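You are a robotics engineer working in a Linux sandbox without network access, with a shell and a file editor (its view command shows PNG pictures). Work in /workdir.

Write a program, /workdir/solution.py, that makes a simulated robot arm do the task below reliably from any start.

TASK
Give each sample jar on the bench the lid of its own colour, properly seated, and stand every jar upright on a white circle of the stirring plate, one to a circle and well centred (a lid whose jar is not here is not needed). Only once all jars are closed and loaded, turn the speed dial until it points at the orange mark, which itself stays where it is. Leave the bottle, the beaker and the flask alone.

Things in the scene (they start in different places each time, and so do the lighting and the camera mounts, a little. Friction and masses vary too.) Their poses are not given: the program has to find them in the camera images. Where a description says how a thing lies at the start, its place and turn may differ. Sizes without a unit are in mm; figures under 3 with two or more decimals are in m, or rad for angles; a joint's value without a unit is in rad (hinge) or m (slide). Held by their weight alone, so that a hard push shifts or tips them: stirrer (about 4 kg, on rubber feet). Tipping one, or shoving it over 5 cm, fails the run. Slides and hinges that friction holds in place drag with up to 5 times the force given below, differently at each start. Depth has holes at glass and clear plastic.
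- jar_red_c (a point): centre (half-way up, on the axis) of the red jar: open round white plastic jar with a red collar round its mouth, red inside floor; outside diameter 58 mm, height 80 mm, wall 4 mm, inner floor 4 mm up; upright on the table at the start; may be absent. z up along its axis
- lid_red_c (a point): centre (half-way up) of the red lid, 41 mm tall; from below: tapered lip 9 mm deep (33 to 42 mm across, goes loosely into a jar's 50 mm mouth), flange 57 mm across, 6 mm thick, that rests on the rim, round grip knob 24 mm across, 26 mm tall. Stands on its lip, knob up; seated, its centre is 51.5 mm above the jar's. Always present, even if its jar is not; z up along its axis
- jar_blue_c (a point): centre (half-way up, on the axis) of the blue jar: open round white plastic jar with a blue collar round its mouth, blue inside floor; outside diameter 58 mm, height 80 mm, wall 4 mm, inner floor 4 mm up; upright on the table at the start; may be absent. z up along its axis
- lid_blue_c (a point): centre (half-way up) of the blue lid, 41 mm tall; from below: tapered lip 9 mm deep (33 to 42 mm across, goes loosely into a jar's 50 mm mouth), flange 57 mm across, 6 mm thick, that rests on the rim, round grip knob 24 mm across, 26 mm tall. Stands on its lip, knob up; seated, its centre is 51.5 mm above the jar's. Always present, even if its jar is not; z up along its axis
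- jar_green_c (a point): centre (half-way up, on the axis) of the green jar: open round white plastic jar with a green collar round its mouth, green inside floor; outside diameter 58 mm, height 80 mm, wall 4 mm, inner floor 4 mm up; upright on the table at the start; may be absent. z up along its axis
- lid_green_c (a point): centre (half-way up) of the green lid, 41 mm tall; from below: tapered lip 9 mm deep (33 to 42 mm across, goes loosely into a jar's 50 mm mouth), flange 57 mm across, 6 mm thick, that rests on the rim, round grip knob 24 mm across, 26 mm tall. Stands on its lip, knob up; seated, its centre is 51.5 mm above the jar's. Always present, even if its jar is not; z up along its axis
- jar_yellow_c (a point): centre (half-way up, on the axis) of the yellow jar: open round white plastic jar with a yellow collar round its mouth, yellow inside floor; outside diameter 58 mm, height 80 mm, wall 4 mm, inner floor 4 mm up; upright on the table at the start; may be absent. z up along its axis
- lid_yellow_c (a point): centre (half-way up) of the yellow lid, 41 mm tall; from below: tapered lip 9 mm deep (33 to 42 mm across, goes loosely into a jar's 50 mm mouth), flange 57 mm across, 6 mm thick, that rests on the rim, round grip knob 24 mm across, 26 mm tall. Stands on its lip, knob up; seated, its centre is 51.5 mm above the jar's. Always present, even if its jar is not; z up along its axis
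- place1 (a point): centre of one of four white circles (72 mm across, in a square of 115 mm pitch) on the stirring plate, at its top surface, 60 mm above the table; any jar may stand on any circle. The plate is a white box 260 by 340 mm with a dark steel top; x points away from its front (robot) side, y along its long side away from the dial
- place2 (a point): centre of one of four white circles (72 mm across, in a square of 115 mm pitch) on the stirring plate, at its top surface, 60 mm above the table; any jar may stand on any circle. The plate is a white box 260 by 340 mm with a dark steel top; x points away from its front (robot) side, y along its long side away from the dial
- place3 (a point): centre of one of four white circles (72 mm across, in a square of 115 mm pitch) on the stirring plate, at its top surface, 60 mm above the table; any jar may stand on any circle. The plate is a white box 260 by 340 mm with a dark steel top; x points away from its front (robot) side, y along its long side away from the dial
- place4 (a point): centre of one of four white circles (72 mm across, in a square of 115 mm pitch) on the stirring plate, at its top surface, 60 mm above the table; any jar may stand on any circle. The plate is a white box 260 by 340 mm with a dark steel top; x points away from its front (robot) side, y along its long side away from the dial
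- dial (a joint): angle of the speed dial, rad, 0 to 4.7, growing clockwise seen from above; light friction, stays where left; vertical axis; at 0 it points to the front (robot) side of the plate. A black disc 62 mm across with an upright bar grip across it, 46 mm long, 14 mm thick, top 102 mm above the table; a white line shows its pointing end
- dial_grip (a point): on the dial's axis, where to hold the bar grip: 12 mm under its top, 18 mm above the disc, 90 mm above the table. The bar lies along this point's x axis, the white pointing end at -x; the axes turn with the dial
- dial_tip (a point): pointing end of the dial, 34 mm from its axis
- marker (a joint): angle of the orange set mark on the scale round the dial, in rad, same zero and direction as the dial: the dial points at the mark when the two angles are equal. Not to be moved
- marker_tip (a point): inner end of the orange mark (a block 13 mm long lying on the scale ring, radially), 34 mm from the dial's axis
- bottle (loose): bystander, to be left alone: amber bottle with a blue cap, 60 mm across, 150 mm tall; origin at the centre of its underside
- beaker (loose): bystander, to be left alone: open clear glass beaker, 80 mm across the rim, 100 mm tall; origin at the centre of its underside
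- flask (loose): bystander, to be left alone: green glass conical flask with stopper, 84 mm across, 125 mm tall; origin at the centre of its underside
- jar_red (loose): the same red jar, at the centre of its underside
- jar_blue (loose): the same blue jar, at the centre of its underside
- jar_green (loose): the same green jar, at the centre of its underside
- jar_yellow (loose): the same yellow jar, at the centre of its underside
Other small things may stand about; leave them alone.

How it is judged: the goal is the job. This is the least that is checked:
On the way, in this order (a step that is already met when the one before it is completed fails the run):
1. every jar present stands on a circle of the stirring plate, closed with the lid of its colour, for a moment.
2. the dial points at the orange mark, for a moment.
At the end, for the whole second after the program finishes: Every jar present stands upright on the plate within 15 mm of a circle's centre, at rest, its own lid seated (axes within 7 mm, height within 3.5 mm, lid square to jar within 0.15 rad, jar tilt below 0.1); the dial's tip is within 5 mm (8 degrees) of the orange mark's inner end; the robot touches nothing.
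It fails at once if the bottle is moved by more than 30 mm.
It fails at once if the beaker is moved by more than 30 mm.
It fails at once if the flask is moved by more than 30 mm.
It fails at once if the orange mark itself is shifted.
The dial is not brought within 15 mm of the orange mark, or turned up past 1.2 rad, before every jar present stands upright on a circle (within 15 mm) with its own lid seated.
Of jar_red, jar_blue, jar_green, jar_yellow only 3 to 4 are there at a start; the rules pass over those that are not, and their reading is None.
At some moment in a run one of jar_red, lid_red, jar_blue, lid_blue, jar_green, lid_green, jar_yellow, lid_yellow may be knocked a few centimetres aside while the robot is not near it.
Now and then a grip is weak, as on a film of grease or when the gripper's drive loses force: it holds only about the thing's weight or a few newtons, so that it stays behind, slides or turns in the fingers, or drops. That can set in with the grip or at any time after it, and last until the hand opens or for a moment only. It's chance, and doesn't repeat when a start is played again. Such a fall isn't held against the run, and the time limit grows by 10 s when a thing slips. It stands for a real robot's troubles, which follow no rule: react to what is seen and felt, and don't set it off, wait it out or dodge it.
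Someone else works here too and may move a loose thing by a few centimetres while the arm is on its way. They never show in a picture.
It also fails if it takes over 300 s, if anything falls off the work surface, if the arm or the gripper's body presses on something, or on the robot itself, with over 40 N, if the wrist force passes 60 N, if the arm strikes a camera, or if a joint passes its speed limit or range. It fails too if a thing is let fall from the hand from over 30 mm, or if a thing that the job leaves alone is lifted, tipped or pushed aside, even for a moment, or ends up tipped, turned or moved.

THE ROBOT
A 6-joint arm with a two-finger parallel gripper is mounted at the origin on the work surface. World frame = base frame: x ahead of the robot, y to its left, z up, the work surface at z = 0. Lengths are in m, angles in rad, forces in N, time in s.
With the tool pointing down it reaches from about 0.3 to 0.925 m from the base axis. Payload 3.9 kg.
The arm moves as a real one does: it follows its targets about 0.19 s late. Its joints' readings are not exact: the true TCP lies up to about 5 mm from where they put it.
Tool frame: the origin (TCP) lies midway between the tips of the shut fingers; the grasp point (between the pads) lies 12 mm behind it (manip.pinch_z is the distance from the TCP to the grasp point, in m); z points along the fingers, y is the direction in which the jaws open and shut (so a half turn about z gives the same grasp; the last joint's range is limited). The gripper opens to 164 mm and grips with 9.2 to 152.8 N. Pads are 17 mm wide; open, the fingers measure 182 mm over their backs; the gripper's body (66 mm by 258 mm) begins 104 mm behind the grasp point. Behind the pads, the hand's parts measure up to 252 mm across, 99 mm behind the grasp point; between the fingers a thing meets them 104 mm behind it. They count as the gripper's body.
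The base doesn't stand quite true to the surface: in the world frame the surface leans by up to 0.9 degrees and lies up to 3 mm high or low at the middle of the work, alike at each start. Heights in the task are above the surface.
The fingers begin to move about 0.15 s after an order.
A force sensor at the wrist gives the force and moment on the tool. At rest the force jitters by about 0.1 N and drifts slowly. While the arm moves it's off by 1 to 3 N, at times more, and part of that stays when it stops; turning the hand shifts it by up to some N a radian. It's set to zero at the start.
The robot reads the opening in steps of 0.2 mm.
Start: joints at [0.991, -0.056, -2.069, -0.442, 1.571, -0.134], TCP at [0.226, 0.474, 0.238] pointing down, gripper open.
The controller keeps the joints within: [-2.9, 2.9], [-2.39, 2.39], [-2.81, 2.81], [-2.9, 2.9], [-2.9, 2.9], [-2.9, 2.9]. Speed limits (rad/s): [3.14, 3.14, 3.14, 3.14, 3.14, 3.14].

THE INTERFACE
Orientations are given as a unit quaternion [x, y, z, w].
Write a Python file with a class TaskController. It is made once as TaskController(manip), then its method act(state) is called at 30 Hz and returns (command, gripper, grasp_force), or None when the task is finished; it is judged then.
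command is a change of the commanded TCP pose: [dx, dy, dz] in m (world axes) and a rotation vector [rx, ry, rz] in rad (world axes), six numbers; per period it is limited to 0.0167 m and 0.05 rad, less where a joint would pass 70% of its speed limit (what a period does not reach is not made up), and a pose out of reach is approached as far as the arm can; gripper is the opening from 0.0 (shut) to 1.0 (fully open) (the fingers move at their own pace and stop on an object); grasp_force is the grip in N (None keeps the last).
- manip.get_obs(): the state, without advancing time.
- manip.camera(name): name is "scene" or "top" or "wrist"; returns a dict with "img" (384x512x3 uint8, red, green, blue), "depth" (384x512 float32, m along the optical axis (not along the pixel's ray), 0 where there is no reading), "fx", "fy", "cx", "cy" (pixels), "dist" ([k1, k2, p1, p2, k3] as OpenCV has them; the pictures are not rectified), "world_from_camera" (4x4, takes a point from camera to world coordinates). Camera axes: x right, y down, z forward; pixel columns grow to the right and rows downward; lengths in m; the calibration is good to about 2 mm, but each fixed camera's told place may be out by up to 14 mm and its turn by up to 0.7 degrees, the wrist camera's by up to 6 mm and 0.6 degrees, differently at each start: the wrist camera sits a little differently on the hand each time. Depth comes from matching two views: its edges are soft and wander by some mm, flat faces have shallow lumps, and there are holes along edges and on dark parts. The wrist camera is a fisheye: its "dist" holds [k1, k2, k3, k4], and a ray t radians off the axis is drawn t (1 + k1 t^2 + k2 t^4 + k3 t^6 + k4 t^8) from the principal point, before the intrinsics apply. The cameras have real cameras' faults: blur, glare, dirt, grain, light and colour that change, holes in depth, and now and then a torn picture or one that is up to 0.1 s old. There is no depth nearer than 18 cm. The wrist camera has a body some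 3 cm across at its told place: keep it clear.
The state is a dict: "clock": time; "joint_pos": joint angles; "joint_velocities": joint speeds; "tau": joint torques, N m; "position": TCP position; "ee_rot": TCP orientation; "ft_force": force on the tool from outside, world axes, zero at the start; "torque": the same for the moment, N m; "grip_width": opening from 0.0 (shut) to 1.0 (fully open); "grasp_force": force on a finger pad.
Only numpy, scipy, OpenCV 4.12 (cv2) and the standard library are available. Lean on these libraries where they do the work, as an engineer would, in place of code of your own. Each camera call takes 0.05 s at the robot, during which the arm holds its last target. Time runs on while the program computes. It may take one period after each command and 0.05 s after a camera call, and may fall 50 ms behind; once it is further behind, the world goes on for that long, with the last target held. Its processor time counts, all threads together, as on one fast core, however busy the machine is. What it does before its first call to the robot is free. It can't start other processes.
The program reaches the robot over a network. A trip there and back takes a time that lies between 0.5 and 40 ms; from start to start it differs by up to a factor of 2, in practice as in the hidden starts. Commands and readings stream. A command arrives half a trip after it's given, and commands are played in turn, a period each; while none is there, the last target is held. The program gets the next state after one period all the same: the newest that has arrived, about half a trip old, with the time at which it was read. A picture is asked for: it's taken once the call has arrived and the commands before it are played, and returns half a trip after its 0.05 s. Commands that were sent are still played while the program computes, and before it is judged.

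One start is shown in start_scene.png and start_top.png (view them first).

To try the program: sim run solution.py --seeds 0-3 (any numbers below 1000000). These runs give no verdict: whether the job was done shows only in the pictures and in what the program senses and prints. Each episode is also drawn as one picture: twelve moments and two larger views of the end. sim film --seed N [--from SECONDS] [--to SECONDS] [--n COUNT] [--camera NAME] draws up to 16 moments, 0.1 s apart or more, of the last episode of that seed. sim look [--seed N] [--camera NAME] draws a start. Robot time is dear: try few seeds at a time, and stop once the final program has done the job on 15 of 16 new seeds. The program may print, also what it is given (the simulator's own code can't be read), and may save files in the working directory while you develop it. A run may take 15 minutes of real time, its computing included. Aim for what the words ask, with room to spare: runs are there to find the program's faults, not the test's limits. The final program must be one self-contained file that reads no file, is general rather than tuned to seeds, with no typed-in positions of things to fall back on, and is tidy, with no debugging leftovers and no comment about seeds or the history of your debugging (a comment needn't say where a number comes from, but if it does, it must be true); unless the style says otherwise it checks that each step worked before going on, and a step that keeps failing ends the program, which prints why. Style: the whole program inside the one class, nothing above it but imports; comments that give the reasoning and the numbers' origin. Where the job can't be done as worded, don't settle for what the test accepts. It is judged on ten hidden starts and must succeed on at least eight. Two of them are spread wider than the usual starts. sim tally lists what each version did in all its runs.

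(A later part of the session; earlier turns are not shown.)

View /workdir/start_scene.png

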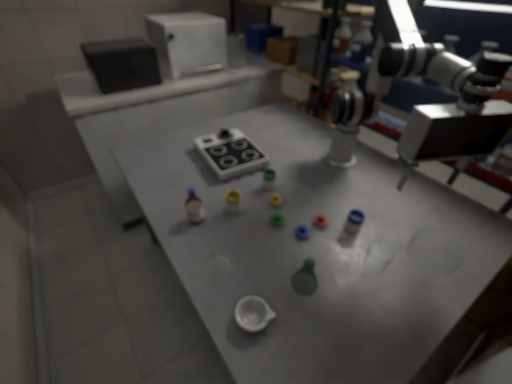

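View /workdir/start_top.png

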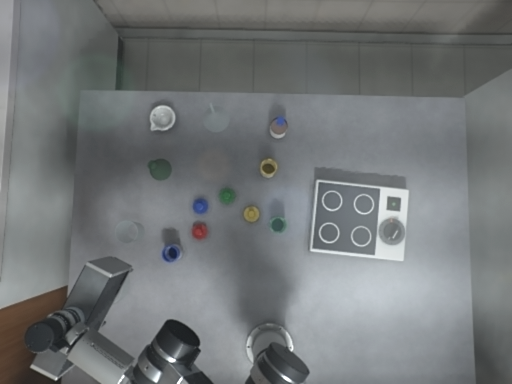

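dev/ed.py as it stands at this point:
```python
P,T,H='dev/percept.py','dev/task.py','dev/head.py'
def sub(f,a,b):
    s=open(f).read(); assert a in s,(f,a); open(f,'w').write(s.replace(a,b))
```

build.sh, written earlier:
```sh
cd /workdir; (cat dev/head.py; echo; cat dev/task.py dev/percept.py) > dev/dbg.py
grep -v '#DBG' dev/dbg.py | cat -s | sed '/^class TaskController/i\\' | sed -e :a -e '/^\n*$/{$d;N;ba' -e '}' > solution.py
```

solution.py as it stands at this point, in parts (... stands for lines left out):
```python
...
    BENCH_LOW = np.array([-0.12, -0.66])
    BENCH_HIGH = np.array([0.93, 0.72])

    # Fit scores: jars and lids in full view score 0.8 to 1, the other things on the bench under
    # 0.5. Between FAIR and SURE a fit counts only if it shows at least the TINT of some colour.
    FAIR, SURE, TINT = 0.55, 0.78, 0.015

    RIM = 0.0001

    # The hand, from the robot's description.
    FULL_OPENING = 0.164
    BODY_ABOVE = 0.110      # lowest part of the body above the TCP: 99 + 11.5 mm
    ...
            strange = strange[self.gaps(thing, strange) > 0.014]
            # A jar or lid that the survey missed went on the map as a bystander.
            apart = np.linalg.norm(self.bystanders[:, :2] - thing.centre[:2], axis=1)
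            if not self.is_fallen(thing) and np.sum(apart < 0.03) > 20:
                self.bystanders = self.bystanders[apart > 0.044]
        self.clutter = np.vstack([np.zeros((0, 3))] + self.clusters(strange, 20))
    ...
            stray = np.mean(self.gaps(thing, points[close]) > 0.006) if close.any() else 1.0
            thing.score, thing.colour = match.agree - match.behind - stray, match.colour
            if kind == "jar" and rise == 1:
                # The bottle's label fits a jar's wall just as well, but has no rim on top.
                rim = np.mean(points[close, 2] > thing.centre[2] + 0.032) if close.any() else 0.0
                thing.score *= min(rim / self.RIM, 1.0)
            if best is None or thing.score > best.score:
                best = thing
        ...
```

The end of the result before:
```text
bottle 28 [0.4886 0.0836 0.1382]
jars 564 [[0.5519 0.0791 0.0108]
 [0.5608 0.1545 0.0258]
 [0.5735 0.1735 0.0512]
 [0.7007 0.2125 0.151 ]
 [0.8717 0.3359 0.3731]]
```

```bash
cd /workdir; python3 - <<'E'
import sys;sys.path.insert(0,'dev')
from ed import *
sub(H,"    RIM = 0.0001\n\n","")
sub(P,"min(rim / self.RIM, 1.0)","min(rim / 0.15, 1.0)")
sub(P,"                # The bottle's label fits a jar's wall just as well, but has no rim on top.\n","                # The bottle's label fits a jar's wall just as well, but has no rim: the top 8 mm\n                # hold over 15% of a jar's points and under 9% of the bottle's.\n")
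sub(T,"if not self.is_fallen(thing) and np.sum(apart < 0.03) > 20:","if thing.quality > 0.6 and not self.is_fallen(thing) and np.sum(apart < 0.03) > 20:")
sub(H,"score 0.8 to 1","score 0.7 to 1")
E
sh dev/build.sh; cat solution.py | sed -n 1,700p
```

```bash
cd /workdir; sed -n '395,480p' solution.py; echo ......; sed -n '700,1060p' solution.py; awk 'length>120' solution.py | wc -l
```

```text
from collections import Counter
from functools import partial
from types import SimpleNamespace

import cv2
import numpy as np
from scipy import ndimage, optimize
from scipy.spatial import cKDTree
from scipy.spatial.transform import Rotation


class TaskController:
    """Loads and closes the sample jars, then sets the speed dial.

    Geometry comes from the wrist camera's depth, which survives the over-exposure that can
    wash its colours out; colour only has to tell four jars and four lids apart. Every picture
    updates a list of jars and lids, and the next action is always chosen from that list, so a
    slip or a knock needs no plan of its own: the thing is found again and dealt with.

    Lengths are in m. Unless a name says "world", z is the height above the bench.
    The job is a generator that yields one command per control period.
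    """

    class Failure(Exception):
        """The job cannot go on."""

    class Slip(Exception):
        """An action broke off, and the bench has to be looked at again."""

    RATE = 30
    UP = np.array([0.0, 0.0, 1.0])

    # Hues in degrees, as measured in the pictures.
    COLOURS = ("red", "yellow", "green", "blue")
    HUES = np.array([0.0, 52.0, 135.0, 222.0])

    # Half sections (radius, height) from the task's sizes.
    PROFILES = {
        "jar": np.array([(0, 0), (29, 0), (29, 80), (25, 80), (25, 4), (0, 4)]) / 1000,
        "lid": np.array([(0, 0), (16.5, 0), (21, 9), (28.5, 9), (28.5, 15), (12, 15),
                         (12, 41), (0, 41)]) / 1000,
    }
    HEIGHT = {"jar": 0.080, "lid": 0.041}
    SEATED = 0.0515         # a seated lid's centre above its jar's
    FIELD_CELL = 0.0005     # the shapes' distance tables: cell size ...
    FIELD_REACH = 0.08      # ... and extent from the shape's centre

    # Ways to rest: (kind, upward part of the axis, height of the lowest point over the support).
    # A lid on a jar has its lip 80 - 9 mm up. A lid on its side lies on the edges of flange and
    # knob, so its axis dips by atan(16.5 / 26).
    STANDING = (("jar", 1.0, 0.0), ("lid", 1.0, 0.0), ("lid", 1.0, 0.071))
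    FALLEN = (("jar", 0.0, 0.0), ("jar", -1.0, 0.0), ("lid", -0.536, 0.0), ("lid", -1.0, 0.0),
              ("lid", -1.0, 0.054), ("lid", 0.87, 0.058))

    # The plate, in its own axes with the origin amid the four circles. Sizes are the task's; the
    # offsets of box and dial and the circles' mid-line were measured in the pictures.
    PLATE_TOP = 0.060
    PLATE_HALF = np.array([0.130, 0.170])
    PLATE_MIDDLE = np.array([0.0, -0.0515])
    CIRCLES = 0.0575 * np.array([(1, 1), (1, -1), (-1, 1), (-1, -1)])
    CIRCLE_RADIUS = 0.0345
    DIAL = np.array([-0.030, -0.166])

    # The part of the world that is searched: the bench in front of the base.
    BENCH_LOW = np.array([-0.12, -0.66])
    BENCH_HIGH = np.array([0.93, 0.72])

    # Fit scores: jars and lids in full view score 0.7 to 1, the other things on the bench under
    # 0.5. Between FAIR and SURE a fit counts only if it shows at least the TINT of some colour.
    FAIR, SURE, TINT = 0.55, 0.78, 0.015

    # The hand, from the robot's description.
    FULL_OPENING = 0.164
    BODY_ABOVE = 0.110      # lowest part of the body above the TCP: 99 + 11.5 mm
    CAMERA_AHEAD = 0.066    # along the tool's x

    # The arm, fitted to its joint readings.
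    SHOULDER = 0.2735       # height of the second joint
    WRIST_LINK = 0.2227     # fourth joint to the tool's axis
    TOOL_LENGTH = 0.3053    # from there to the TCP
    ARM_OFFSET = 0.070      # the wrist lies this far left of the arm's plane
    FOLDED = 0.153          # second to fourth joint, with the elbow 0.03 rad short of its limit
    NEAREST, FARTHEST = 0.29, 0.89
    LEAN = np.radians(70)   # as far as the hand can lean with its body clear of the bench

    # The things weigh about 1 N. A light grip also lets them slide before a jam reaches 60 N.
    GRIP = 16.0
    # Contact adds some 22 N per mm and the arm is 0.25 s late, so this speed stays under 35 N.
    CREEP = 0.007
    # Room kept beside and below the hand in transit. A jar can slide nearly 30 mm in the fingers.
    SIDE_ROOM, HEAD_ROOM = 0.022, 0.032
    TIGHT = 0.002           # least room for a grip; the map and the hand's outline both err large
    # Survey height, well over the glassware, and places to look from as (azimuth, radius).
    # The first three cover the bench's middle; the rest serve to find something that got away.
    SURVEY_HEIGHT = 0.32
    OUTLOOKS = ((0.85, 0.40), (0.40, 0.58), (0.20, 0.32), (-0.45, 0.36), (-1.15, 0.36),
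                (-0.55, 0.66), (0.0, 0.70), (0.75, 0.70), (1.30, 0.36))
    TRIES = 5               # per step
    DEADLINE = 292          # s

    def __init__(self, manip):
        self.manip = manip
        self.fields = {kind: self.make_field(kind) for kind in self.PROFILES}
        self.lenses = {}
        self.mount_turn, self.mount_shift = np.zeros(3), np.zeros(3)    # wrist camera, tool axes
        self.top_shift = np.zeros(2)
        self.plane = np.zeros(3)        # the bench: world z = plane . (x, y, 1)
        self.plate = None               # (x, y, yaw)
        self.bystanders = np.zeros((0, 3))  # mapped once
        self.clutter = np.zeros((0, 3))     # unexplained points of the last look
        self.vanished = None            # where a jar stood that the last look lost
        self.things, self.wanted = [], set()
        self.held = self.doing = None
        self.looked = 0.0               # when the list of things was last updated
        self.dial_centre = self.dial_angle = self.mark_angle = self.top_view = None
        self.state = self.pose = self.rotation = None
        self.opening, self.force = self.FULL_OPENING, self.GRIP
        self.program = self.job()

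    def act(self, state):
        self.state = state
        try:
            return next(self.program)
        except StopIteration:
            print(f"Done after {state['clock']:.0f} s.")
        except self.Failure as reason:
            print(f"Stopped after {state['clock']:.0f} s: {reason}.")
        return None

    # ------------------------------------------------------------------ the job

    def job(self):
        yield from self.survey()
        tries = Counter()
        while True:
            steps = self.steps()
            if steps:
                self.doing, action = next(iter(steps.items()))
            # All seems closed and loaded: make sure with a fresh view before going on.
            elif not (yield from self.inspect()):
                self.doing, action = "get a good look at the closed jars", None
            elif self.dial_is_set():
                return
            else:
                self.doing, action = "set the dial", self.set_dial
            tries[self.doing] += 1
            if tries[self.doing] > self.TRIES:
                raise self.Failure(f"could not {self.doing} in {self.TRIES} tries")
            if self.state["clock"] > self.DEADLINE:
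                raise self.Failure(f"no time left to {self.doing}")
            if action:
                print(f"{self.state['clock']:5.1f} s: {self.doing}")
                try:
                    yield from action()
                except self.Slip as slip:
                    print(f"    {slip}")
                    yield from self.recover()

    def steps(self):
        """What is left to do with jars and lids, as {description: action}, the most urgent first."""
        if self.missing():
            return {f"find {self.missing()}": self.search}
        jars, lids = self.identify()
        steps = []      # (rank, tie-break, description, action, the thing it grips first, ...)
        for colour, jar in jars.items():
            name, lid, cover = self.COLOURS[colour], lids[colour], self.lid_on(jar)
            closed = cover is lid and self.is_seated(lid)
            if cover and self.is_fallen(cover):
                steps.append((0, 0, f"turn over the lid on the {name} jar", self.stand_up, cover))
            elif cover and not closed and not (cover is lid and self.is_placed(jar)):
                steps.append((0, 0, f"clear the {name} jar's mouth", self.put_aside, cover))
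            elif self.is_fallen(jar):
                # Fallen things come last, when the bench has most room for standing them up.
                steps.append((4, 0, f"stand the {name} jar up", self.stand_up, jar))
            elif not self.is_placed(jar):
                # The jar nearest the plate goes first, so that none is carried over another.
                away = np.linalg.norm(jar.centre[:2] - self.plate[:2])
                steps.append((1, away, f"load the {name} jar", self.load, jar))
            elif self.is_fallen(lid):
                steps.append((3, 0, f"stand the {name} lid up", self.stand_up, lid))
            elif not closed:
                # The jar farthest from the lids is closed first, for the same reason.
                away = np.linalg.norm(jar.centre[:2] - np.mean([t.centre[:2] for t in lids.values()], axis=0))
                steps.append((2, -away, f"close the {name} jar", self.close, lid, colour))
        # A thing that is hemmed in waits until its neighbours have gone.
        steps.sort(key=lambda step: (self.plan_grasp(step[4]).room < self.TIGHT, step[0], step[1]))
        return {step[2]: partial(*step[3:]) for step in steps}

    def survey(self):
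        """Calibrate the wrist camera, and map the plate, the jars, the lids and all else."""
        self.rotation = Rotation.from_quat(self.state["ee_rot"])
        ahead = self.rotation.apply([1, 0, 0])
        self.pose = np.r_[self.state["position"], np.arctan2(ahead[1], ahead[0]), 0]
        frames, tops = [self.grab()], [self.grab("top")]
        yield from self.move(np.r_[self.pose[:2], self.SURVEY_HEIGHT], settle=False)
        for azimuth, radius in self.OUTLOOKS[:3]:
            yield from self.travel(radius * self.heading(azimuth), self.SURVEY_HEIGHT, azimuth)
            frames.append(self.grab())
            if self.plate is None:
                self.plate = self.find_plate(self.make_view(tops[-1]))
                if self.plate is None:
                    tops.append(self.grab("top"))
        if self.plate is None:
            raise self.Failure("the stirring plate is not to be seen")

        # Turning on the spot keeps the arm's own errors the same in all views.
        turned, azimuth = [], np.arctan2(self.plate[1], self.plate[0])
        for count, turn in enumerate((1.5, 0.0, -1.5, -0.75, 0.75), 1):
            yield from self.travel(self.plate[:2], self.SURVEY_HEIGHT, azimuth + turn)
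            turned.append(self.grab())
            if count >= 3 and self.calibrate(turned):
                break
        else:
            raise self.Failure("the plate's circles are not to be seen")
        tops.append(self.grab("top"))

        # Tie the top camera to the plate, too: it sees the colours under another exposure.
        seen, share = self.fit_circles(self.make_view(tops[-2]), self.plate, 0.033)
        if share > 0.4:
            self.top_shift = self.plate[:2] - seen[:2]
        tops = [self.make_view(frame) for frame in tops]
        self.top_view = tops[-2]
        views = [self.make_view(frame) for frame in frames + turned]
        for view in views:
            self.update(view)
        for view in tops:
            for thing in self.things:
                thing.colour = np.maximum(thing.colour, self.compare(view, thing).colour)
        self.map_bystanders(views + tops)
        self.plane = views[-1].plane
        yield from self.touch_plate()

    def touch_plate(self):
        """Feel the plate's top, which gives the camera's height on the hand."""
        self.opening = 0.0
        # The camera's place is good to 6 mm.
        yield from self.travel(self.plate[:2], self.PLATE_TOP + 0.04, self.pose[3])
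        yield from self.move(self.to_world(self.plate[:2], self.PLATE_TOP + 0.010), speed=0.08)
        if not (yield from self.creep_down(0.020)):
            raise self.Failure("the plate's top is not where it was seen")
        error = self.PLATE_TOP - self.to_bench(self.pose[:3])[2]
        self.mount_shift[2] += error
        self.plane = self.plane - error * self.UP

    def search(self):
        for azimuth, radius in self.OUTLOOKS:
            yield from self.travel(radius * self.heading(azimuth), self.SURVEY_HEIGHT, azimuth)
            self.look()
            if not self.missing():
                return

    def recover(self):
        """After a slip: get clear, let the thing come to rest and see where it went."""
        self.held = None
        yield from self.move(self.to_world(self.pose[:2], max(self.pose[2] + 0.05, 0.22)), speed=0.2, settle=False)
        yield from self.move(self.pose[:3], pitch=0.0, settle=False)
        yield from self.look_at(self.pose[:2], 0.25, self.pose[3], behind=0.09)

    def inspect(self):
        """Look at the plate afresh; True if every jar stands closed on a circle."""
        for turn in (0.0, 0.9, -0.9):
            since = self.state["clock"]
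            yield from self.look_at(self.plate[:2], 0.26, self.plate[2] + turn, behind=0.09)
            if self.steps():
                return False
            jars, lids = self.identify()
            if all(lids[colour].seen > since for colour in jars):
                return True
        return False

    def load(self, jar):
        """Stand a jar on a free circle."""
        circle, strays = self.choose_circle(jar)
        if circle is None:
            for stray in strays[:1]:
                yield from (self.stand_up if self.is_fallen(stray) else self.put_aside)(stray)
            return
        if not (yield from self.pick(jar)):
            return
        for _ in self.CIRCLES:
            planned = circle
            # What stands on the plate may have been knocked onto the circle since it was last seen.
            if any(self.over_plate(t.centre[:2]) for t in self.things):
                yaw = self.plan_release(circle, self.PLATE_TOP)
                yield from self.look_at(circle, self.PLATE_TOP + self.held.hang + self.HEAD_ROOM, yaw, behind=0.1)
                circle, _ = self.choose_circle(jar)
            if circle is None:
                break
            if np.allclose(circle, planned):
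                yield from self.put_down(circle, self.PLATE_TOP)
                return
        yield from self.put_down(self.free_spot(), 0.0)

    def choose_circle(self, jar):
        """A free circle for the jar, or None; and the things that lie in the way on circles."""
        others = [t for t in self.things if t is not jar and t is not self.lid_on(jar)]
        free, strays = [], []
        for circle in self.from_plate(self.CIRCLES):
            # 66 mm between centres leaves 8 mm between two of these 58 mm things.
            blockers = [t for t in others if np.linalg.norm(t.centre[:2] - circle) < (0.082 if self.is_fallen(t) else 0.066)]
            strays += [t for t in blockers if not (self.raised(t) or t.kind == "jar" and self.is_placed(t))]
< truncated lines 302-438 >
...; nothing is held then."""
        yield from self.make_room(thing)
        # Whatever is seen from close by now counts, not what was seen before.
        thing.quality = -1.0
        top = self.surface(self.lid_on(thing) or thing)[:, 2].max()
        grasp = self.plan_grasp(thing)
        self.opening = grasp.opening
        # Should it hide in a hole of the depth picture, another viewpoint brings it out.
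        for behind, above in ((0.050, 0.05), (0.085, 0.10), (0.110, 0.07)):
            since = self.state["clock"]
            yield from self.look_at(thing.centre[:2], top + above, grasp.yaw, behind)
            # The look may have shown that it has gone, or that something else is needed.
            if not any(thing is other for other in self.things) or self.doing not in self.steps():
                return False
            if thing.seen > since:
                break
        else:
            self.forget(thing)
            return False
        grasp = self.plan_grasp(thing)
        if grasp.room < self.TIGHT or not self.NEAREST - 0.04 < np.linalg.norm(grasp.point[:2]) < self.FARTHEST + 0.03:
            print("    there is no room to grip it")
            return False
        self.opening = grasp.opening
        yield from self.travel(grasp.point[:2], top + self.HEAD_ROOM, grasp.yaw)
        # Somebody may have moved it at the last moment; its front half is still in view.
        if self.compare(self.look(update=False), self.lid_on(thing) or thing).behind > 0.3:
            yield from self.look_at(thing.centre[:2], top + 0.1, grasp.yaw, behind=0.08)
            return False
        if grasp.pitch:
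            yield from self.move(self.pose[:3], pitch=grasp.pitch, settle=False)
        yield from self.move(self.to_world(grasp.point[:2], grasp.point[2]), speed=0.15, guard=True)
        width = yield from self.grip()
        if abs(width - grasp.width) > 0.005 or self.state["grasp_force"] < self.GRIP / 2:
            print("    the grip did not take")
            self.opening = grasp.opening
            yield from self.wait(0.5)
            return False

        # Closing centres the thing between the jaws.
        tool = self.rotation.inv()
        offset = tool.apply(thing.centre - self.to_bench(np.array(self.state["position"]))) * (1, 0, 1)
        axis = tool.apply(thing.axis)
        axis *= (0, 1, 0) if abs(axis[1]) > 0.7 else (1, 0, 1)
        rider = self.lid_on(thing)
        self.held = SimpleNamespace(thing=thing, rider=rider, width=width)
        self.set_held(offset, axis / np.linalg.norm(axis))
        self.forget(thing, rider)
        floor = self.floor(self.obstacles(), self.pose[:2], self.pose[3])
        yield from self.move(self.to_world(self.pose[:2], max(floor, grasp.point[2] + 0.036)), speed=0.18)
        if grasp.pitch:
            yield from self.move(self.pose[:3], pitch=0.0)
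        self.feel_held(self.look(update=False))
        return True

    def set_held(self, offset, axis):
        """The held thing's centre and axis in tool axes, and how far it hangs below the TCP."""
        self.held.offset, self.held.axis = offset, axis
        self.held.hang = offset[2] + self.half_height(self.held.thing.kind, -axis[2])

    def held_pose(self):
        return self.to_bench(self.pose[:3]) + self.rotation.apply(self.held.offset), self.rotation.apply(self.held.axis)

    def feel_held(self, view):
        """Measure how the held thing sits in the fingers now, in case it has slid or turned."""
        held, kind = self.held, self.held.thing.kind
        tcp = self.to_bench(view.tcp, view.plane)
        local = (view.points[view.depth > 0] - tcp) @ view.tool
        local = local[(np.abs(local[:, 0]) < 0.05) & (np.abs(local[:, 1]) < 0.031)
                      & (local[:, 2] > -0.06) & (local[:, 2] < held.hang + 0.015)]
        local = local[::1 + len(local) // 300]
        if len(local) < 40 or held.rider or held.axis[1]:
            return
        # Between flat pads it can only slide down or forward, and swing about the jaws' axis.
        slides = held.offset + np.mgrid[-0.008:0.009:0.002, 0:1, -0.004:0.031:0.002].reshape(3, -1).T
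        axes = Rotation.from_rotvec(np.outer(np.arange(-0.6, 0.61, 0.1), (0, 1, 0))).apply(held.axis)
        votes = np.array([np.exp(-(self.distance(kind, local - slides[:, None], axis, order=0) / 0.002) ** 2).mean(axis=1)
                          for axis in axes])
        unmoved = np.exp(-(self.distance(kind, local - held.offset, held.axis) / 0.002) ** 2).mean()
        turn, slide = np.unravel_index(votes.argmax(), votes.shape)
        # Only a sliver of it is in view, so it takes a clearly better fit to overrule the grasp.
        if votes.max() > max(unmoved + 0.08, 0.4):
            if np.linalg.norm(slides[slide] - held.offset) > 0.005 or axes[turn] @ held.axis < np.cos(0.15):
                print("    it has shifted in the fingers")
            self.set_held(slides[slide], axes[turn])

    def put_down(self, xy, z, depth=0.0, yaw=None):
        """Lower the held thing's underside to z at xy, up to depth further, let go and look."""
        held = self.held
        yaw = self.plan_release(xy, z) if yaw is None else yaw
        yield from self.travel(xy, z + held.hang + self.HEAD_ROOM, yaw)
        self.feel_held(self.look(update=False))
        standing = held.axis[2] < -0.7
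        if standing and abs(held.axis[0]) > 0.08:
            # It hangs askew in the fingers: lean the hand to bring it upright.
            yield from self.move(self.pose[:3], pitch=np.clip(-np.arcsin(held.axis[0]), -0.3, 0.3))
        centre, axis = self.held_pose()
        foot = centre - standing * axis * self.HEIGHT[held.thing.kind] / 2
        foot[2] = centre[2] - self.half_height(held.thing.kind, axis[2])
        # Stop 3 mm short, twice the error of height, and feel for the rest.
        goal = self.to_bench(self.pose[:3]) + self.at_height(xy, z + 0.003) - foot
        yield from self.move(self.to_world(goal[:2], goal[2]), speed=0.1, guard=True)
        yield from self.creep_down(0.008 + depth)
        centre, axis = self.held_pose()
        short = centre[2] - self.half_height(held.thing.kind, axis[2]) - (z - depth)
        if z > 0 and short > 0.006:
            # Something is under it, or a lid has missed the mouth; let go here, it might topple.
            print("    it does not go down all the way")
            yield from self.move(self.pose[:3] + 0.04 * self.UP, pitch=0.0, speed=0.15)
            yield from self.put_down(self.free_spot(), 0.0)
            return
        yield from self.release(0.022)
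        # Note it where it should be: the look that follows confirms that, or strikes it out.
        held.thing.centre, held.thing.axis, held.thing.quality = centre, axis, 0.0
        self.things.append(held.thing)
        if held.rider:
            held.rider.centre, held.rider.quality = centre + self.SEATED * self.UP, 0.0
            self.things.append(held.rider)
        top = self.surface(held.rider or held.thing)[:, 2].max()
        yield from self.move(self.to_world(self.pose[:2], top + 0.035), speed=0.2, settle=False)
        yield from self.look_at(xy, top + 0.05, yaw)

    def grip(self):
        """Close until the fingers stand still; gives the width."""
        self.opening = 0.0
        yield from self.wait(0.3)
        still, width = 0, self.width()
        for _ in range(2 * self.RATE):
            yield from self.step()
            still = still + 1 if abs(self.width() - width) < 0.0003 else 0
            width = self.width()
            if still >= 4:
                break
        return width

    def release(self, spare):
        self.held = None
        self.opening = self.width() + spare
        for _ in range(2 * self.RATE):
            yield from self.step()
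            if self.width() > self.opening - 0.003:
                return
        raise self.Failure("the fingers do not open")

    def width(self):
        return self.state["grip_width"] * self.FULL_OPENING

    # ------------------------------------------------------------------ the dial

    def dial_is_set(self):
        """Within 3 degrees, of the 8 allowed."""
        return self.dial_angle is not None and abs(self.dial_angle - self.mark_angle) < np.radians(3)

    def set_dial(self):
        """Turn the dial to the mark, or as far as one grip allows, and read it again."""
        if self.dial_angle is None:
            # It starts between 0 and 1.2 rad, which tells the bar's two ends apart.
            yield from self.read_dial(0.6)
        start, centre = self.dial_angle, self.dial_centre
        # Under half a turn at a time, so that the bar's ends cannot be mixed up after a slip.
        turn = np.clip(self.mark_angle - start, -2.7, 2.7)
        # The dial counts clockwise. Of the two ways to hold the bar, take the one that keeps the
        # last joint nearer its middle, and stay 0.25 rad inside that joint's range.
        middle = np.arctan2(centre[1], centre[0]) - np.arcsin(self.ARM_OFFSET / np.linalg.norm(centre))
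        yaw = middle + self.wrap(self.plate[2] - start - turn / 2 - middle, np.pi) + turn / 2
        if abs(yaw - middle) > 2.65:
            yaw -= np.pi * np.sign(yaw - middle)
        end = np.clip(yaw - turn, middle - 2.65, middle + 2.65)
        self.opening = 0.038
        yield from self.travel(centre, 0.102 + self.HEAD_ROOM, yaw)
        # Tips 9 mm over the disc; the body then passes 19 mm over the lids.
        yield from self.move(self.to_world(centre, 0.081), speed=0.1, guard=True)
        rest = yield from self.mean_force()
        width = yield from self.grip()
        if abs(width - 0.014) < 0.005:
            seconds = 0.5 + abs(end - yaw) / 0.7
            shares = (1 - np.cos(np.linspace(0, np.pi, round(seconds * self.RATE)))) / 2
            for share in np.r_[np.zeros(6), shares, np.ones(14)]:
                # Yield to sideways force, so that a grip off the axis does not drag the plate.
                # The gain keeps this stable at 22 N/mm and 0.25 s of lag; 2 N is the sensor's error.
                push = (self.state["ft_force"] - rest)[:2]
                size = np.linalg.norm(push)
                if size > 35:
                    break
                give = push * max(size - 2, 0) / max(size, 1) * 0.00015 / self.RATE
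                yield from self.step(np.r_[self.pose[:2] + give, self.pose[2], yaw + share * (end - yaw), 0])
        yield from self.release(0.024)
        yield from self.move(self.to_world(self.pose[:2], 0.125), speed=0.12, settle=False)
        yield from self.read_dial(start + (yaw - self.pose[3]) / 2)

    def read_dial(self, expected):
        """Measure the dial (the reading within a quarter turn of the expected one) and the mark."""
        for turn in (0.0, -0.7, 0.7):
            # With the camera straight over the dial, neither bar nor jars hide the scale.
            view = yield from self.look_at(self.from_plate(self.DIAL), 0.135, self.plate[2] + turn, self.CAMERA_AHEAD, count=3)
            points = view.points[view.depth > 0]
            # The bar's top is 102 mm up and its ends are 24 mm from the axis.
            near = np.linalg.norm(points[:, :2] - self.from_plate(self.DIAL), axis=1) < 0.04
            bar = points[near & (np.abs(points[:, 2] - 0.102) < 0.006), :2]
            if len(bar) < 100:
                continue
            middle, size, degrees = cv2.minAreaRect(bar.astype(np.float32))
            along = np.linalg.eigh(np.cov(bar.T))[1][:, 1]
            if abs(max(size) - 0.046) > 0.008:
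                continue
            self.dial_centre = (np.array(middle) + self.from_plate(self.DIAL)) / 2
            mark = self.find_mark(view)
            if mark is None:
                continue
            self.mark_angle = mark if self.mark_angle is None else self.mark_angle
            self.dial_angle = expected + self.wrap(self.plate[2] - np.arctan2(along[1], along[0]) - expected, np.pi)
            print(f"    dial at {self.dial_angle:.2f} rad, mark at {self.mark_angle:.2f} rad")
            return
        raise self.Failure("the dial or its mark cannot be made out")

    def find_mark(self, view):
        """The mark's angle, or None. It shows as orange, and as a 3 mm step on the scale ring."""
        angles = np.radians(np.arange(360.0))
        spokes = self.heading(self.plate[2] + np.pi - angles)
        # Along the block, 34 to 47 mm out, at its top, measured to be 69 mm up.
        ring = self.at_height(self.dial_centre + np.linspace(0.037, 0.044, 6)[:, None, None] * spokes, 0.069)
        height = np.where(view.depth > 0, np.clip(view.points[..., 2], 0.06, 0.072), np.nan)
        # Each cue with the least noise to be assumed of it.
        cues = [(self.sample(v, v.img[..., 0] - v.img[..., 2], ring), least) for v, least in ((view, 0.006), (self.top_view, 0.015))]
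        cues.append((self.sample(view, height, ring, order=0), 0.0003))
        total = np.zeros(360)
        for values, least in cues:
            known = np.isfinite(values)
            if known.any():
                profile = np.where(known, values, np.median(values[known])).mean(axis=0)
                profile = ndimage.gaussian_filter1d(profile - ndimage.median_filter(profile, 61, mode="wrap"), 2, mode="wrap")
                total += profile / max(1.48 * np.median(np.abs(profile)), least)
        # The scale ends at 4.7 rad, 270 degrees.
        peak = total[:275].argmax()
        if total[peak] < 5:
            return None
        window = np.arange(peak - 12, peak + 13)
        return np.radians(np.average(window, weights=np.maximum(total[window] - total[peak] / 3, 0)))

    # ------------------------------------------------------------------ what is known of the bench

    def look(self, update=True, count=1):
        view = self.make_view(self.grab(count=count))
        self.plane = view.plane
        if update:
            self.update(view)
        return view

    def look_at(self, xy, z, yaw, behind=0.055, count=1):
        """Look at a place from just behind it: the hand hides what is under and behind the TCP."""
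        stand = xy - behind * self.heading(yaw)
        radius = np.linalg.norm(stand)
        # Close to the base the hand cannot stand back, and goes higher instead.
        z += 3 * max(self.NEAREST - radius, 0)
        yield from self.travel(stand * np.clip(radius, self.NEAREST, self.FARTHEST) / radius, z, yaw)
        view = self.look(count=count)
        if self.vanished is not None:
            # It has most likely been knocked to where the hand hides it: stand back and look again.
            stand = self.vanished - 0.14 * self.heading(yaw)
            radius = np.linalg.norm(stand)
            yield from self.move(self.to_world(self.pose[:2], 0.28), settle=False)
            yield from self.travel(stand * np.clip(radius, self.NEAREST, self.FARTHEST) / radius, 0.28, yaw, low=False)
            view = self.look(count=count)
```

```text

    def plan_grasp(self, thing, without=()):
        """The grip with the most room around the hand, up to an ample 25 mm."""
        obstacles = self.obstacles(but=(thing, self.lid_on(thing), *without))
        options = []
        for point, width, yaws, costs in self.grips(thing):
            outward = np.cos(yaws - np.arctan2(point[1], point[0]))
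            # Close to the base the fingers must point inward, which they can only if x is radial.
            pitch = next((p for p in np.arange(0, 0.3, 0.04) if self.lowest_reach(point[:2], 0.85 * p) < point[2] - 0.003), 0.3)
            costs = costs + (pitch > 0) * (np.abs(outward) < 0.85)
            # 14 mm a side covers any error of sight; less is for tight places.
            for spare, price in ((0.028, 0.0), (0.018, 0.006), (0.012, 0.009)):
                rooms = np.array([self.room(obstacles, point, yaw, width + spare) for yaw in yaws])
                merits = np.minimum(rooms, 0.025) - costs - price - 0.05 * (rooms < self.TIGHT)
                i = merits.argmax()
                options.append(SimpleNamespace(point=point, yaw=yaws[i], pitch=pitch * np.sign(outward[i]), width=width,
                                               opening=width + spare, room=rooms[i], merit=merits[i]))
        best = max(options, key=lambda option: option.merit)
        if not self.level(thing) and not self.is_fallen(thing):
            best.pitch = np.arctan2(thing.axis[:2] @ self.heading(best.yaw), thing.axis[2])
        return best

    def make_room(self, thing):
        """If other jars or lids leave no room to grip the thing, move the worst of them away."""
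        if self.plan_grasp(thing).room >= self.TIGHT:
            return
        for other in sorted(self.things, key=lambda t: np.linalg.norm(t.centre[:2] - thing.centre[:2])):
            if (0.03 < np.linalg.norm(other.centre[:2] - thing.centre[:2]) < 0.13 and not self.raised(other)
                    and self.plan_grasp(thing, without=(other, self.lid_on(other))).room >= self.TIGHT
                    and self.plan_grasp(other).room >= self.TIGHT):
                print(f"    moving a {other.kind} out of the way")
                yield from self.put_aside(other)
                return

    def plan_release(self, xy, z):
        """Yaw with the most room for setting the held thing down, near the present one."""
        azimuth = np.arctan2(xy[1], xy[0])
        yaws = azimuth + np.radians(np.arange(-100, 101, 5))
        obstacles, point = self.obstacles(), self.at_height(xy, z + self.held.hang)
        rooms = np.array([self.room(obstacles, point, yaw, self.held.width + 0.022) for yaw in yaws])
        return yaws[np.argmax(np.minimum(rooms, 0.025) - 0.001 * np.abs(yaws - azimuth))]

    def pick(self, thing):
        """Look again, grip and lift. False if the thing is not where it was; nothing is held then."""
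        yield from self.make_room(thing)
        # Whatever is seen from close by now counts, not what was seen before.
        thing.quality = -1.0
        top = self.surface(self.lid_on(thing) or thing)[:, 2].max()
        grasp = self.plan_grasp(thing)
        self.opening = grasp.opening
        # Should it hide in a hole of the depth picture, another viewpoint brings it out.
        for behind, above in ((0.050, 0.05), (0.085, 0.10), (0.110, 0.07)):
            since = self.state["clock"]
            yield from self.look_at(thing.centre[:2], top + above, grasp.yaw, behind)
            # The look may have shown that it has gone, or that something else is needed.
            if not any(thing is other for other in self.things) or self.doing not in self.steps():
                return False
            if thing.seen > since:
                break
        else:
            self.forget(thing)
            return False
        grasp = self.plan_grasp(thing)
        if grasp.room < self.TIGHT or not self.NEAREST - 0.04 < np.linalg.norm(grasp.point[:2]) < self.FARTHEST + 0.03:
            print("    there is no room to grip it")
            return False
        self.opening = grasp.opening
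        yield from self.travel(grasp.point[:2], top + self.HEAD_ROOM, grasp.yaw)
        # Somebody may have moved it at the last moment; its front half is still in view.
        if self.compare(self.look(update=False), self.lid_on(thing) or thing).behind > 0.3:
            yield from self.look_at(thing.centre[:2], top + 0.1, grasp.yaw, behind=0.08)
            return False
        if grasp.pitch:
            yield from self.move(self.pose[:3], pitch=grasp.pitch, settle=False)
        yield from self.move(self.to_world(grasp.point[:2], grasp.point[2]), speed=0.15, guard=True)
        width = yield from self.grip()
        if abs(width - grasp.width) > 0.005 or self.state["grasp_force"] < self.GRIP / 2:
            print("    the grip did not take")
            self.opening = grasp.opening
            yield from self.wait(0.5)
            return False

        # Closing centres the thing between the jaws.
        tool = self.rotation.inv()
        offset = tool.apply(thing.centre - self.to_bench(np.array(self.state["position"]))) * (1, 0, 1)
        axis = tool.apply(thing.axis)
......
            view = self.look(count=count)
        return view

    def update(self, view):
        """Bring the list of jars and lids in line with a view."""
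        now = self.looked = self.state["clock"]
        found, strange = self.detect(view)
        fresh, unseen = [], list(self.things)
        for new in found:
            # The camera's errors grow with the distance from straight below it.
            new.quality = new.score - np.linalg.norm(new.centre[:2] - view.eye[:2]) * 2
            apart = [np.linalg.norm(old.centre - new.centre) + (old.kind != new.kind) for old in unseen]
            # Two of a kind cannot stand this close, so it is the same one.
            if apart and min(apart) < 0.04:
                old = unseen.pop(np.argmin(apart))
                old.colour = np.maximum(old.colour, new.colour)
                # A poor view is a few mm out; it must not spoil a better one of an unmoved thing.
                if min(apart) > 0.007 or new.quality > old.quality - 0.05:
                    old.centre, old.axis, old.quality = new.centre, new.axis, new.quality
                new = old
            else:
            new.seen = now
            fresh.append(new)
        # A seated lid hides its jar, which is within the lip's 4 mm of play.
        for lid in [t for t in fresh if self.is_seated(t)]:
            if any(t.kind == "jar" and np.linalg.norm(t.centre[:2] - lid.centre[:2]) < 0.02 for t in fresh):
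                continue
            apart = [np.linalg.norm(t.centre[:2] - lid.centre[:2]) + (t.kind != "jar") for t in unseen]
            if apart and min(apart) < 0.055:
                jar = unseen.pop(np.argmin(apart))
            else:
                jar = SimpleNamespace(kind="jar", colour=lid.colour.copy())
            jar.centre = self.at_height(lid.centre[:2], self.support(lid.centre[:2]) + self.HEIGHT["jar"] / 2)
            jar.axis, jar.seen, jar.quality = self.UP, now, 0.0
            fresh.append(jar)
        # What was not found is kept, unless the view goes through it or another has its place.
        kept = [old for old in unseen if self.compare(view, old).behind < 0.35
                and all(np.linalg.norm(old.centre - new.centre) > 0.025 for new in fresh)]
        gone = [old for old in unseen if old.kind == "jar" and all(old is not other for other in kept)]
        count = [sum(t.kind == "jar" for t in things) for things in (self.things, fresh + kept)]
        self.vanished = gone[0].centre[:2] if count[1] < count[0] else None
        self.things = fresh + kept
        # Whatever else stands there, a half hidden jar for one, has to be kept clear of.
        for thing in self.things:
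            strange = strange[self.gaps(thing, strange) > 0.014]
            # A jar or lid that the survey missed went on the map as a bystander.
            apart = np.linalg.norm(self.bystanders[:, :2] - thing.centre[:2], axis=1)
            if thing.quality > 0.6 and not self.is_fallen(thing) and np.sum(apart < 0.03) > 20:
                self.bystanders = self.bystanders[apart > 0.044]
        self.clutter = np.vstack([np.zeros((0, 3))] + self.clusters(strange, 20))

    def forget(self, *things):
        self.things = [t for t in self.things if all(t is not other for other in things)]

    def identify(self):
        """Jars and lids by colour number. There is at most one of each, which settles faint ones."""
        named = []
        for kind in ("jar", "lid"):
            things = [t for t in self.things if t.kind == kind]
            evidence = np.array([t.colour for t in things]).reshape(-1, 4)
            expected = np.array([kind == "lid" or colour in self.wanted for colour in range(4)])
            pairs = zip(*optimize.linear_sum_assignment(evidence + self.TINT * expected, maximize=True))
            chosen = {}
            for i, colour in pairs:
                clear = evidence[i].max() > self.TINT
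                if evidence[i, colour] > evidence[i].max() / 2 if clear else expected[colour]:
                    chosen[colour] = things[i]
            named.append(chosen)
        self.wanted |= set(named[0])
        return named

    def missing(self):
        """Names something that the job needs and whose place is not known, or gives None."""
        for kind, known in zip(("jar", "lid"), self.identify()):
            for colour in sorted(self.wanted - set(known)):
                return f"the {self.COLOURS[colour]} {kind}"
        return "at least three jars" if len(self.wanted) < 3 else None

    def lid_on(self, thing):
        if thing.kind == "jar" and not self.is_fallen(thing):
            for lid in self.things:
                if self.raised(lid) and np.linalg.norm(lid.centre[:2] - thing.centre[:2]) < 0.03:
                    return lid
        return None

    @staticmethod
    def is_fallen(thing):
        """Leaning by over 40 degrees, too far to grip as if it stood."""
        return thing.axis[2] < 0.77

    def is_seated(self, thing):
        height = self.support(thing.centre[:2]) + self.HEIGHT["jar"] / 2 + self.SEATED
        return thing.kind == "lid" and self.level(thing) and abs(thing.centre[2] - height) < 0.003

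    def is_placed(self, jar):
        """Well centred on a circle. A closed jar is judged by its lid, which has some play."""
        off = np.linalg.norm(self.from_plate(self.CIRCLES) - jar.centre[:2], axis=1).min()
        return not self.is_fallen(jar) and off < (0.008 if self.lid_on(jar) else 0.006)

    # ------------------------------------------------------------------ keeping clear

    def map_bystanders(self, views):
        """Everything else on the bench, as columns (x, y, top).

        Glass gives no depth, so the map starts full and each view carves away the space that it
        sees through. What is left, less the plate and the jars and lids, is to be kept clear of.
        """
        cell = 0.008
        low, high = np.r_[self.BENCH_LOW, 0.02], np.r_[self.BENCH_HIGH, 0.27]
        shape = ((high - low) / cell).astype(int)
        index = np.indices(shape).reshape(3, -1).T
        for view in views:
            # Single missing pixels are noise. Widening the rest allows for the camera's errors.
            depth = cv2.medianBlur(view.depth.astype(np.float32), 3)
            depth = cv2.erode(depth, np.ones((3, 3) if view.name == "wrist" else (9, 9), np.uint8))
            pixels, distance = self.project(view, low + index * cell)
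            clear_to = ndimage.map_coordinates(depth, pixels.T[::-1], order=0)
            index = index[(distance < 0.05) | (distance > clear_to - 0.006)]
        xy = low[:2] + index[:, :2] * cell
        known = self.over_plate(xy, 0.016) | (np.linalg.norm(xy, axis=1) < 0.16)
        for thing in self.things:
            known |= np.linalg.norm(xy - thing.centre[:2], axis=1) < 0.044
        solid = np.zeros(shape, bool)
        solid[tuple(index[~known].T)] = True
        # Specks, and whatever does not stand on the bench, are left-overs of the carving.
        labels, count = ndimage.label(solid, np.ones((3, 3, 3)))
        real = np.isin(np.arange(count + 1), labels[..., :2]) & (np.bincount(labels.ravel()) > 12)
        real[0] = False
        layers = (real[labels] * np.arange(1, shape[2] + 1)).max(axis=2)
        self.bystanders = self.at_height(low[:2] + np.argwhere(layers) * cell, low[2] + (layers[layers > 0] - 0.5) * cell)

    def obstacles(self, but=()):
        """Points (x, y, top) on all that stands on the bench."""
        if self.plate is None:
            return self.bystanders
        box = np.stack(np.meshgrid(np.linspace(-1, 1, 27), np.linspace(-1, 1, 35)), axis=-1).reshape(-1, 2)
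        bar = self.DIAL + 0.024 * self.heading(np.linspace(0, 2 * np.pi, 16))
        parts = [self.bystanders, self.clutter,
                 self.at_height(self.from_plate(self.PLATE_MIDDLE + box * self.PLATE_HALF), self.PLATE_TOP),
                 self.at_height(self.from_plate(bar), 0.102)]
        return np.vstack(parts + [self.surface(t) for t in self.things if all(t is not other for other in but)])

    def beside_hand(self, obstacles, xy, yaw, opening, solid):
        """For fingers, body and camera: each obstacle's distance in plan, and the part's height over the TCP."""
        x, y = ((obstacles[:, :2] - xy) @ self.spin(yaw)).T

        def box(x, y, half_x, half_y):
            return np.hypot(np.maximum(np.abs(x) - half_x, 0), np.maximum(np.abs(y) - half_y, 0))

        # The fingers are 9 mm thick, and widen above their 17 mm pads.
        fingers = box(x, y, 0.013, opening / 2 + 0.009) if solid else box(x, np.abs(y) - opening / 2 - 0.0045, 0.013, 0.0045)
        return [(fingers, 0.0), (box(x, y, 0.033, 0.129), self.BODY_ABOVE), (box(x - self.CAMERA_AHEAD, y, 0.02, 0.03), 0.21)]

    def room(self, obstacles, point, yaw, opening):
        """Least gap between the upright hand, its TCP at the point, and any obstacle."""
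        obstacles = obstacles[np.linalg.norm(obstacles[:, :2] - point[:2], axis=1) < 0.17]
        return min(np.hypot(beside, np.maximum(point[2] + above - obstacles[:, 2], 0)).min(initial=1.0)
                   for beside, above in self.beside_hand(obstacles, point[:2], yaw, opening, solid=False))

    def floor(self, obstacles, xy, yaw):
        """Lowest TCP height at which the hand and its load may pass this place."""
        parts = self.beside_hand(obstacles, xy, yaw, max(self.opening, self.width()), solid=True)
        hang = self.held.hang if self.held else 0.0
        if self.held:
            radius = 0.05 if self.held.axis[2] > -0.77 else 0.029
            parts.append((np.linalg.norm(obstacles[:, :2] - xy, axis=1) - radius, -hang))
        tops = [obstacles[beside < self.SIDE_ROOM, 2].max(initial=0) - above for beside, above in parts]
        # Never so low as to catch a lid (41 mm), wherever it may have got to.
        return max(max(tops) + self.HEAD_ROOM, hang + 0.05, self.lowest_reach(xy))

    def lowest_reach(self, xy, pitch=0.0):
        """Near the base the elbow's range keeps the TCP up; pointing the fingers inward helps."""
        sin, cos = np.sin(pitch), np.cos(pitch)
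        out = np.sqrt(max(xy @ xy - self.ARM_OFFSET ** 2, 0)) + self.TOOL_LENGTH * sin - self.WRIST_LINK * cos
        if out >= self.FOLDED:
            return 0.0
        return self.SHOULDER + np.sqrt(max(self.FOLDED ** 2 - out ** 2, 0)) - self.TOOL_LENGTH * cos - self.WRIST_LINK * sin

    def open_spots(self):
        """Reachable places well in from the bench's edges with 90 mm clear all round, nearest first."""
        spots = np.mgrid[0.0:self.BENCH_HIGH[0] - 0.15:0.02, self.BENCH_LOW[1] + 0.15:self.BENCH_HIGH[1] - 0.15:0.02].reshape(2, -1).T
        radius = np.linalg.norm(spots, axis=1)
        spots = spots[(radius > 0.40) & (radius < 0.75) & (cKDTree(self.obstacles()[:, :2]).query(spots)[0] > 0.09)]
        if not len(spots):
            raise self.Failure("there is no free place on the bench")
        return spots[np.argsort(np.linalg.norm(spots - self.pose[:2], axis=1))]

    def free_spot(self):
        return self.open_spots()[0]

    def leaning_spot(self):
        """Place and yaw at which the hand can lean over without touching anything.

        It leans across the arm's plane, fingers to the left, where the fifth joint does the work,
        and a little towards the base, which lifts the link before that joint away from the bench.
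        """
        obstacles, inward = self.obstacles(), 0.2
        length = self.TOOL_LENGTH * np.sin(self.LEAN)
        for spot in self.open_spots():
            left = self.ARM_OFFSET + length * np.cos(inward)
            out = np.sqrt(max(spot @ spot - left ** 2, 0))
            # Nearer than this, the folded elbow would bring the wrist against the base.
            if out + length * np.sin(inward) < 0.41:
                continue
            yaw = np.arctan2(spot[1], spot[0]) - np.arctan2(left, out) + np.pi / 2 + inward
            x, y = ((obstacles[:, :2] - spot) @ self.spin(yaw)).T
            # The body comes down almost to the bench; wrist and link stay 70 mm over it.
            body = (x > -0.32) & (x < 0.04) & (np.abs(y) < 0.16)
            wrist = (np.abs(x + length) < 0.17) & (y > -0.1) & (y < 0.33) & (obstacles[:, 2] > 0.05)
            if not np.any(body | wrist):
                return spot, yaw
        raise self.Failure("there is no room to stand a fallen thing up")

    # ------------------------------------------------------------------ motion

    def to_world(self, xy, z):
        return np.r_[xy, z + self.plane @ (xy[0], xy[1], 1)]

    def step(self, pose=None):
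        """One period, commanding a pose: world x, y, z, the yaw of the tool's x, and its pitch."""
        command = np.zeros(6)
        if pose is not None:
            rotation = Rotation.from_euler("xyz", (np.pi, pose[4], pose[3]))
            command = np.r_[pose[:3] - self.pose[:3], (rotation * self.rotation.inv()).as_rotvec()]
            self.pose, self.rotation = np.array(pose), rotation
        yield command, self.opening / self.FULL_OPENING, self.force
        if self.held and self.width() < self.held.width - 0.008:
            raise self.Slip(f"the {self.held.thing.kind} slipped out of the fingers")

    def wait(self, seconds):
        for _ in range(round(seconds * self.RATE)):
            yield from self.step()

    def mean_force(self):
        readings = []
        for _ in range(3):
            yield from self.step()
            readings.append(self.state["ft_force"])
        return np.mean(readings, axis=0)

    def follow(self, path, speed, settle=True, guard=False):
        """Run along a path of poses. A 0.4 s window rounds start, stop and corners."""
        path = np.vstack([self.pose, path])
        moves = np.diff(path, axis=0)
        # 1.1 rad/s and the speeds used are below the controller's limits, so nothing is cut off.
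        times = np.maximum(np.linalg.norm(moves[:, :3], axis=1) / speed, np.linalg.norm(moves[:, 3:], axis=1) / 1.1)
        times = np.r_[0, np.cumsum(times + 1e-6)]
        window = np.hanning(14)[1:-1]
        ticks = np.arange(-len(window) + 2, np.ceil(times[-1] * self.RATE) + len(window)) / self.RATE
        poses = np.array([np.convolve(np.interp(ticks, times, column), window / window.sum(), "valid") for column in path.T]).T
        rest = np.array(self.state["ft_force"])
        for pose in poses:
            yield from self.step(pose)
            # Moving the hand's own mass accounts for up to 5 N.
            if guard and np.linalg.norm(self.state["ft_force"] - rest) > 12:
                yield from self.back_off(0.003)
                if self.held:
                    yield from self.wait(0.3)
                    return
                raise self.Slip("the fingers ran into something")
        if settle:
            yield from self.settle()

    def settle(self):
        """Wait for the arm to arrive, making up for what the controller may have cut off."""
        for _ in range(3):
            for _ in range(self.RATE):
                yield from self.step()
                actual = Rotation.from_quat(self.state["ee_rot"])
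                if (np.linalg.norm(self.state["position"] - self.pose[:3]) < 0.001
                        and (actual * self.rotation.inv()).magnitude() < 0.004
                        and np.abs(self.state["joint_velocities"]).max() < 0.015):
                    return
            if np.linalg.norm(self.state["ft_force"]) > 8:
                yield from self.back_off(0.001)
                return
            goal = self.pose
            self.pose, self.rotation = np.r_[self.state["position"], goal[3:]], actual
            yield from self.follow(goal, 0.1, settle=False)
        raise self.Failure("the arm does not reach its target")

    def move(self, world, pitch=None, speed=0.25, settle=True, guard=False):
        """Straight to a world position, keeping the yaw."""
        pitch = self.pose[4] if pitch is None else pitch
        yield from self.follow(np.r_[world, self.pose[3], pitch], speed, settle, guard)

    def travel(self, xy, z, yaw, low=True):
        """Round the base to a place, as low as is safe, so that what slips has not far to fall.

        The hand ends at z, or higher if something stands in the way there.
        """
        start = self.to_bench(self.pose[:3])
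        azimuths = np.arctan2((start[1], xy[1]), (start[0], xy[0]))
        yaw = azimuths[1] + self.wrap(yaw - azimuths[1])
        count = 2 + int((np.linalg.norm(xy - start[:2]) + 0.13 * abs(yaw - self.pose[3])) / 0.012)
        radii = np.linspace(np.linalg.norm(start[:2]), np.linalg.norm(xy), count)
        route = radii[:, None] * self.heading(np.linspace(*azimuths, count))
        yaws = np.linspace(self.pose[3], yaw, count)
        # A jar that was not in the last view may have been knocked aside; knocks of 70 mm occur.
        around = np.vstack([r * self.heading(np.linspace(0, 2 * np.pi, 24)) for r in (0.055, 0.085)])
        obstacles = np.vstack([self.obstacles()] + [self.at_height(t.centre[:2] + around, self.surface(t)[:, 2].max())
                                                    for t in self.things if t.seen < self.looked and t.centre[2] > 0.025])
        obstacles = obstacles[cKDTree(route).query(obstacles[:, :2], distance_upper_bound=0.17)[0] < 1]
        floors = np.array([self.floor(obstacles, place, turn) for place, turn in zip(route, yaws)])
        # Loaded, keep to the floor; empty, never dip below the line between the two ends.
        heights = floors if self.held and low else np.maximum(floors, np.linspace(start[2], z, count))
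        heights[0], heights[-1] = max(heights[0], start[2]), max(heights[-1], z)
        # Climb and sink at 45 degrees, and do not dip between things less than 10 cm apart.
        heights = ndimage.grey_closing(heights, size=9, mode="nearest")
        apart = np.linalg.norm(route[:, None] - route, axis=2)
        heights = (heights - apart).max(axis=1)
        path = [np.r_[self.to_world(place, height), turn, 0] for place, height, turn in zip(route, heights, yaws)]
        if heights[0] > start[2] + 0.015:
            yield from self.follow(path[0], 0.25, settle=False)
        path.append(np.r_[self.to_world(xy, max(z, floors[-1])), yaw, 0])
        yield from self.follow(path, 0.24 if self.held else 0.33)

    def creep_down(self, distance):
        """Sink slowly until something bears the hand; False if nothing does within the distance."""
        rest = yield from self.mean_force()
        steps = round(distance / self.CREEP * self.RATE)
        # The last few periods only let the arm catch up.
        for tick in range(steps + 8):
            yield from self.step(self.pose - (0, 0, self.CREEP / self.RATE * (tick < steps), 0, 0))
            # At this pace the reading wanders by under 1 N.
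            if self.state["ft_force"][2] - rest[2] > 2.5:
                yield from self.back_off(0.0)
                yield from self.wait(0.2)
                return True
        return False

    def back_off(self, height):
        """Take back at once the part of the descent that the arm has not made yet."""
        goal = self.state["position"][2] + height
        while self.pose[2] < goal - 1e-6:
            yield from self.step(self.pose + (0, 0, min(goal - self.pose[2], 0.011), 0, 0))

    # ------------------------------------------------------------------ pictures

    def grab(self, name="wrist", count=1):
        """A picture, or the median of several. The arm is at rest, so a torn or stale one will do."""
        shots = [self.manip.camera(name) for _ in range(count)]
        frame = dict(shots[-1], name=name)
        if count > 1:
            for key in ("img", "depth"):
                frame[key] = np.median([shot[key] for shot in shots], axis=0).astype(frame[key].dtype)
        frame["tool"] = Rotation.from_quat(self.state["ee_rot"]).as_matrix()
        frame["tcp"] = np.array(self.state["position"])
        return frame

    def lens(self, frame):
        """Camera matrix, distortion and every pixel's ray (at unit depth), worked out once."""
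        if frame["name"] not in self.lenses:
            matrix = np.array([[frame["fx"], 0, frame["cx"]], [0, frame["fy"], frame["cy"]], [0, 0, 1.0]])
            dist = np.array(frame["dist"], float)
            rows, cols = frame["depth"].shape
            pixels = np.mgrid[:cols, :rows].T.reshape(-1, 1, 2).astype(float)
            model = cv2.fisheye if frame["name"] == "wrist" else cv2
            flat = model.undistortPoints(pixels, matrix, dist).reshape(rows, cols, 2)
            # The fisheye's rim, beyond about 72 degrees, is of no use.
            usable = np.linalg.norm(flat, axis=2) < 3
17
```

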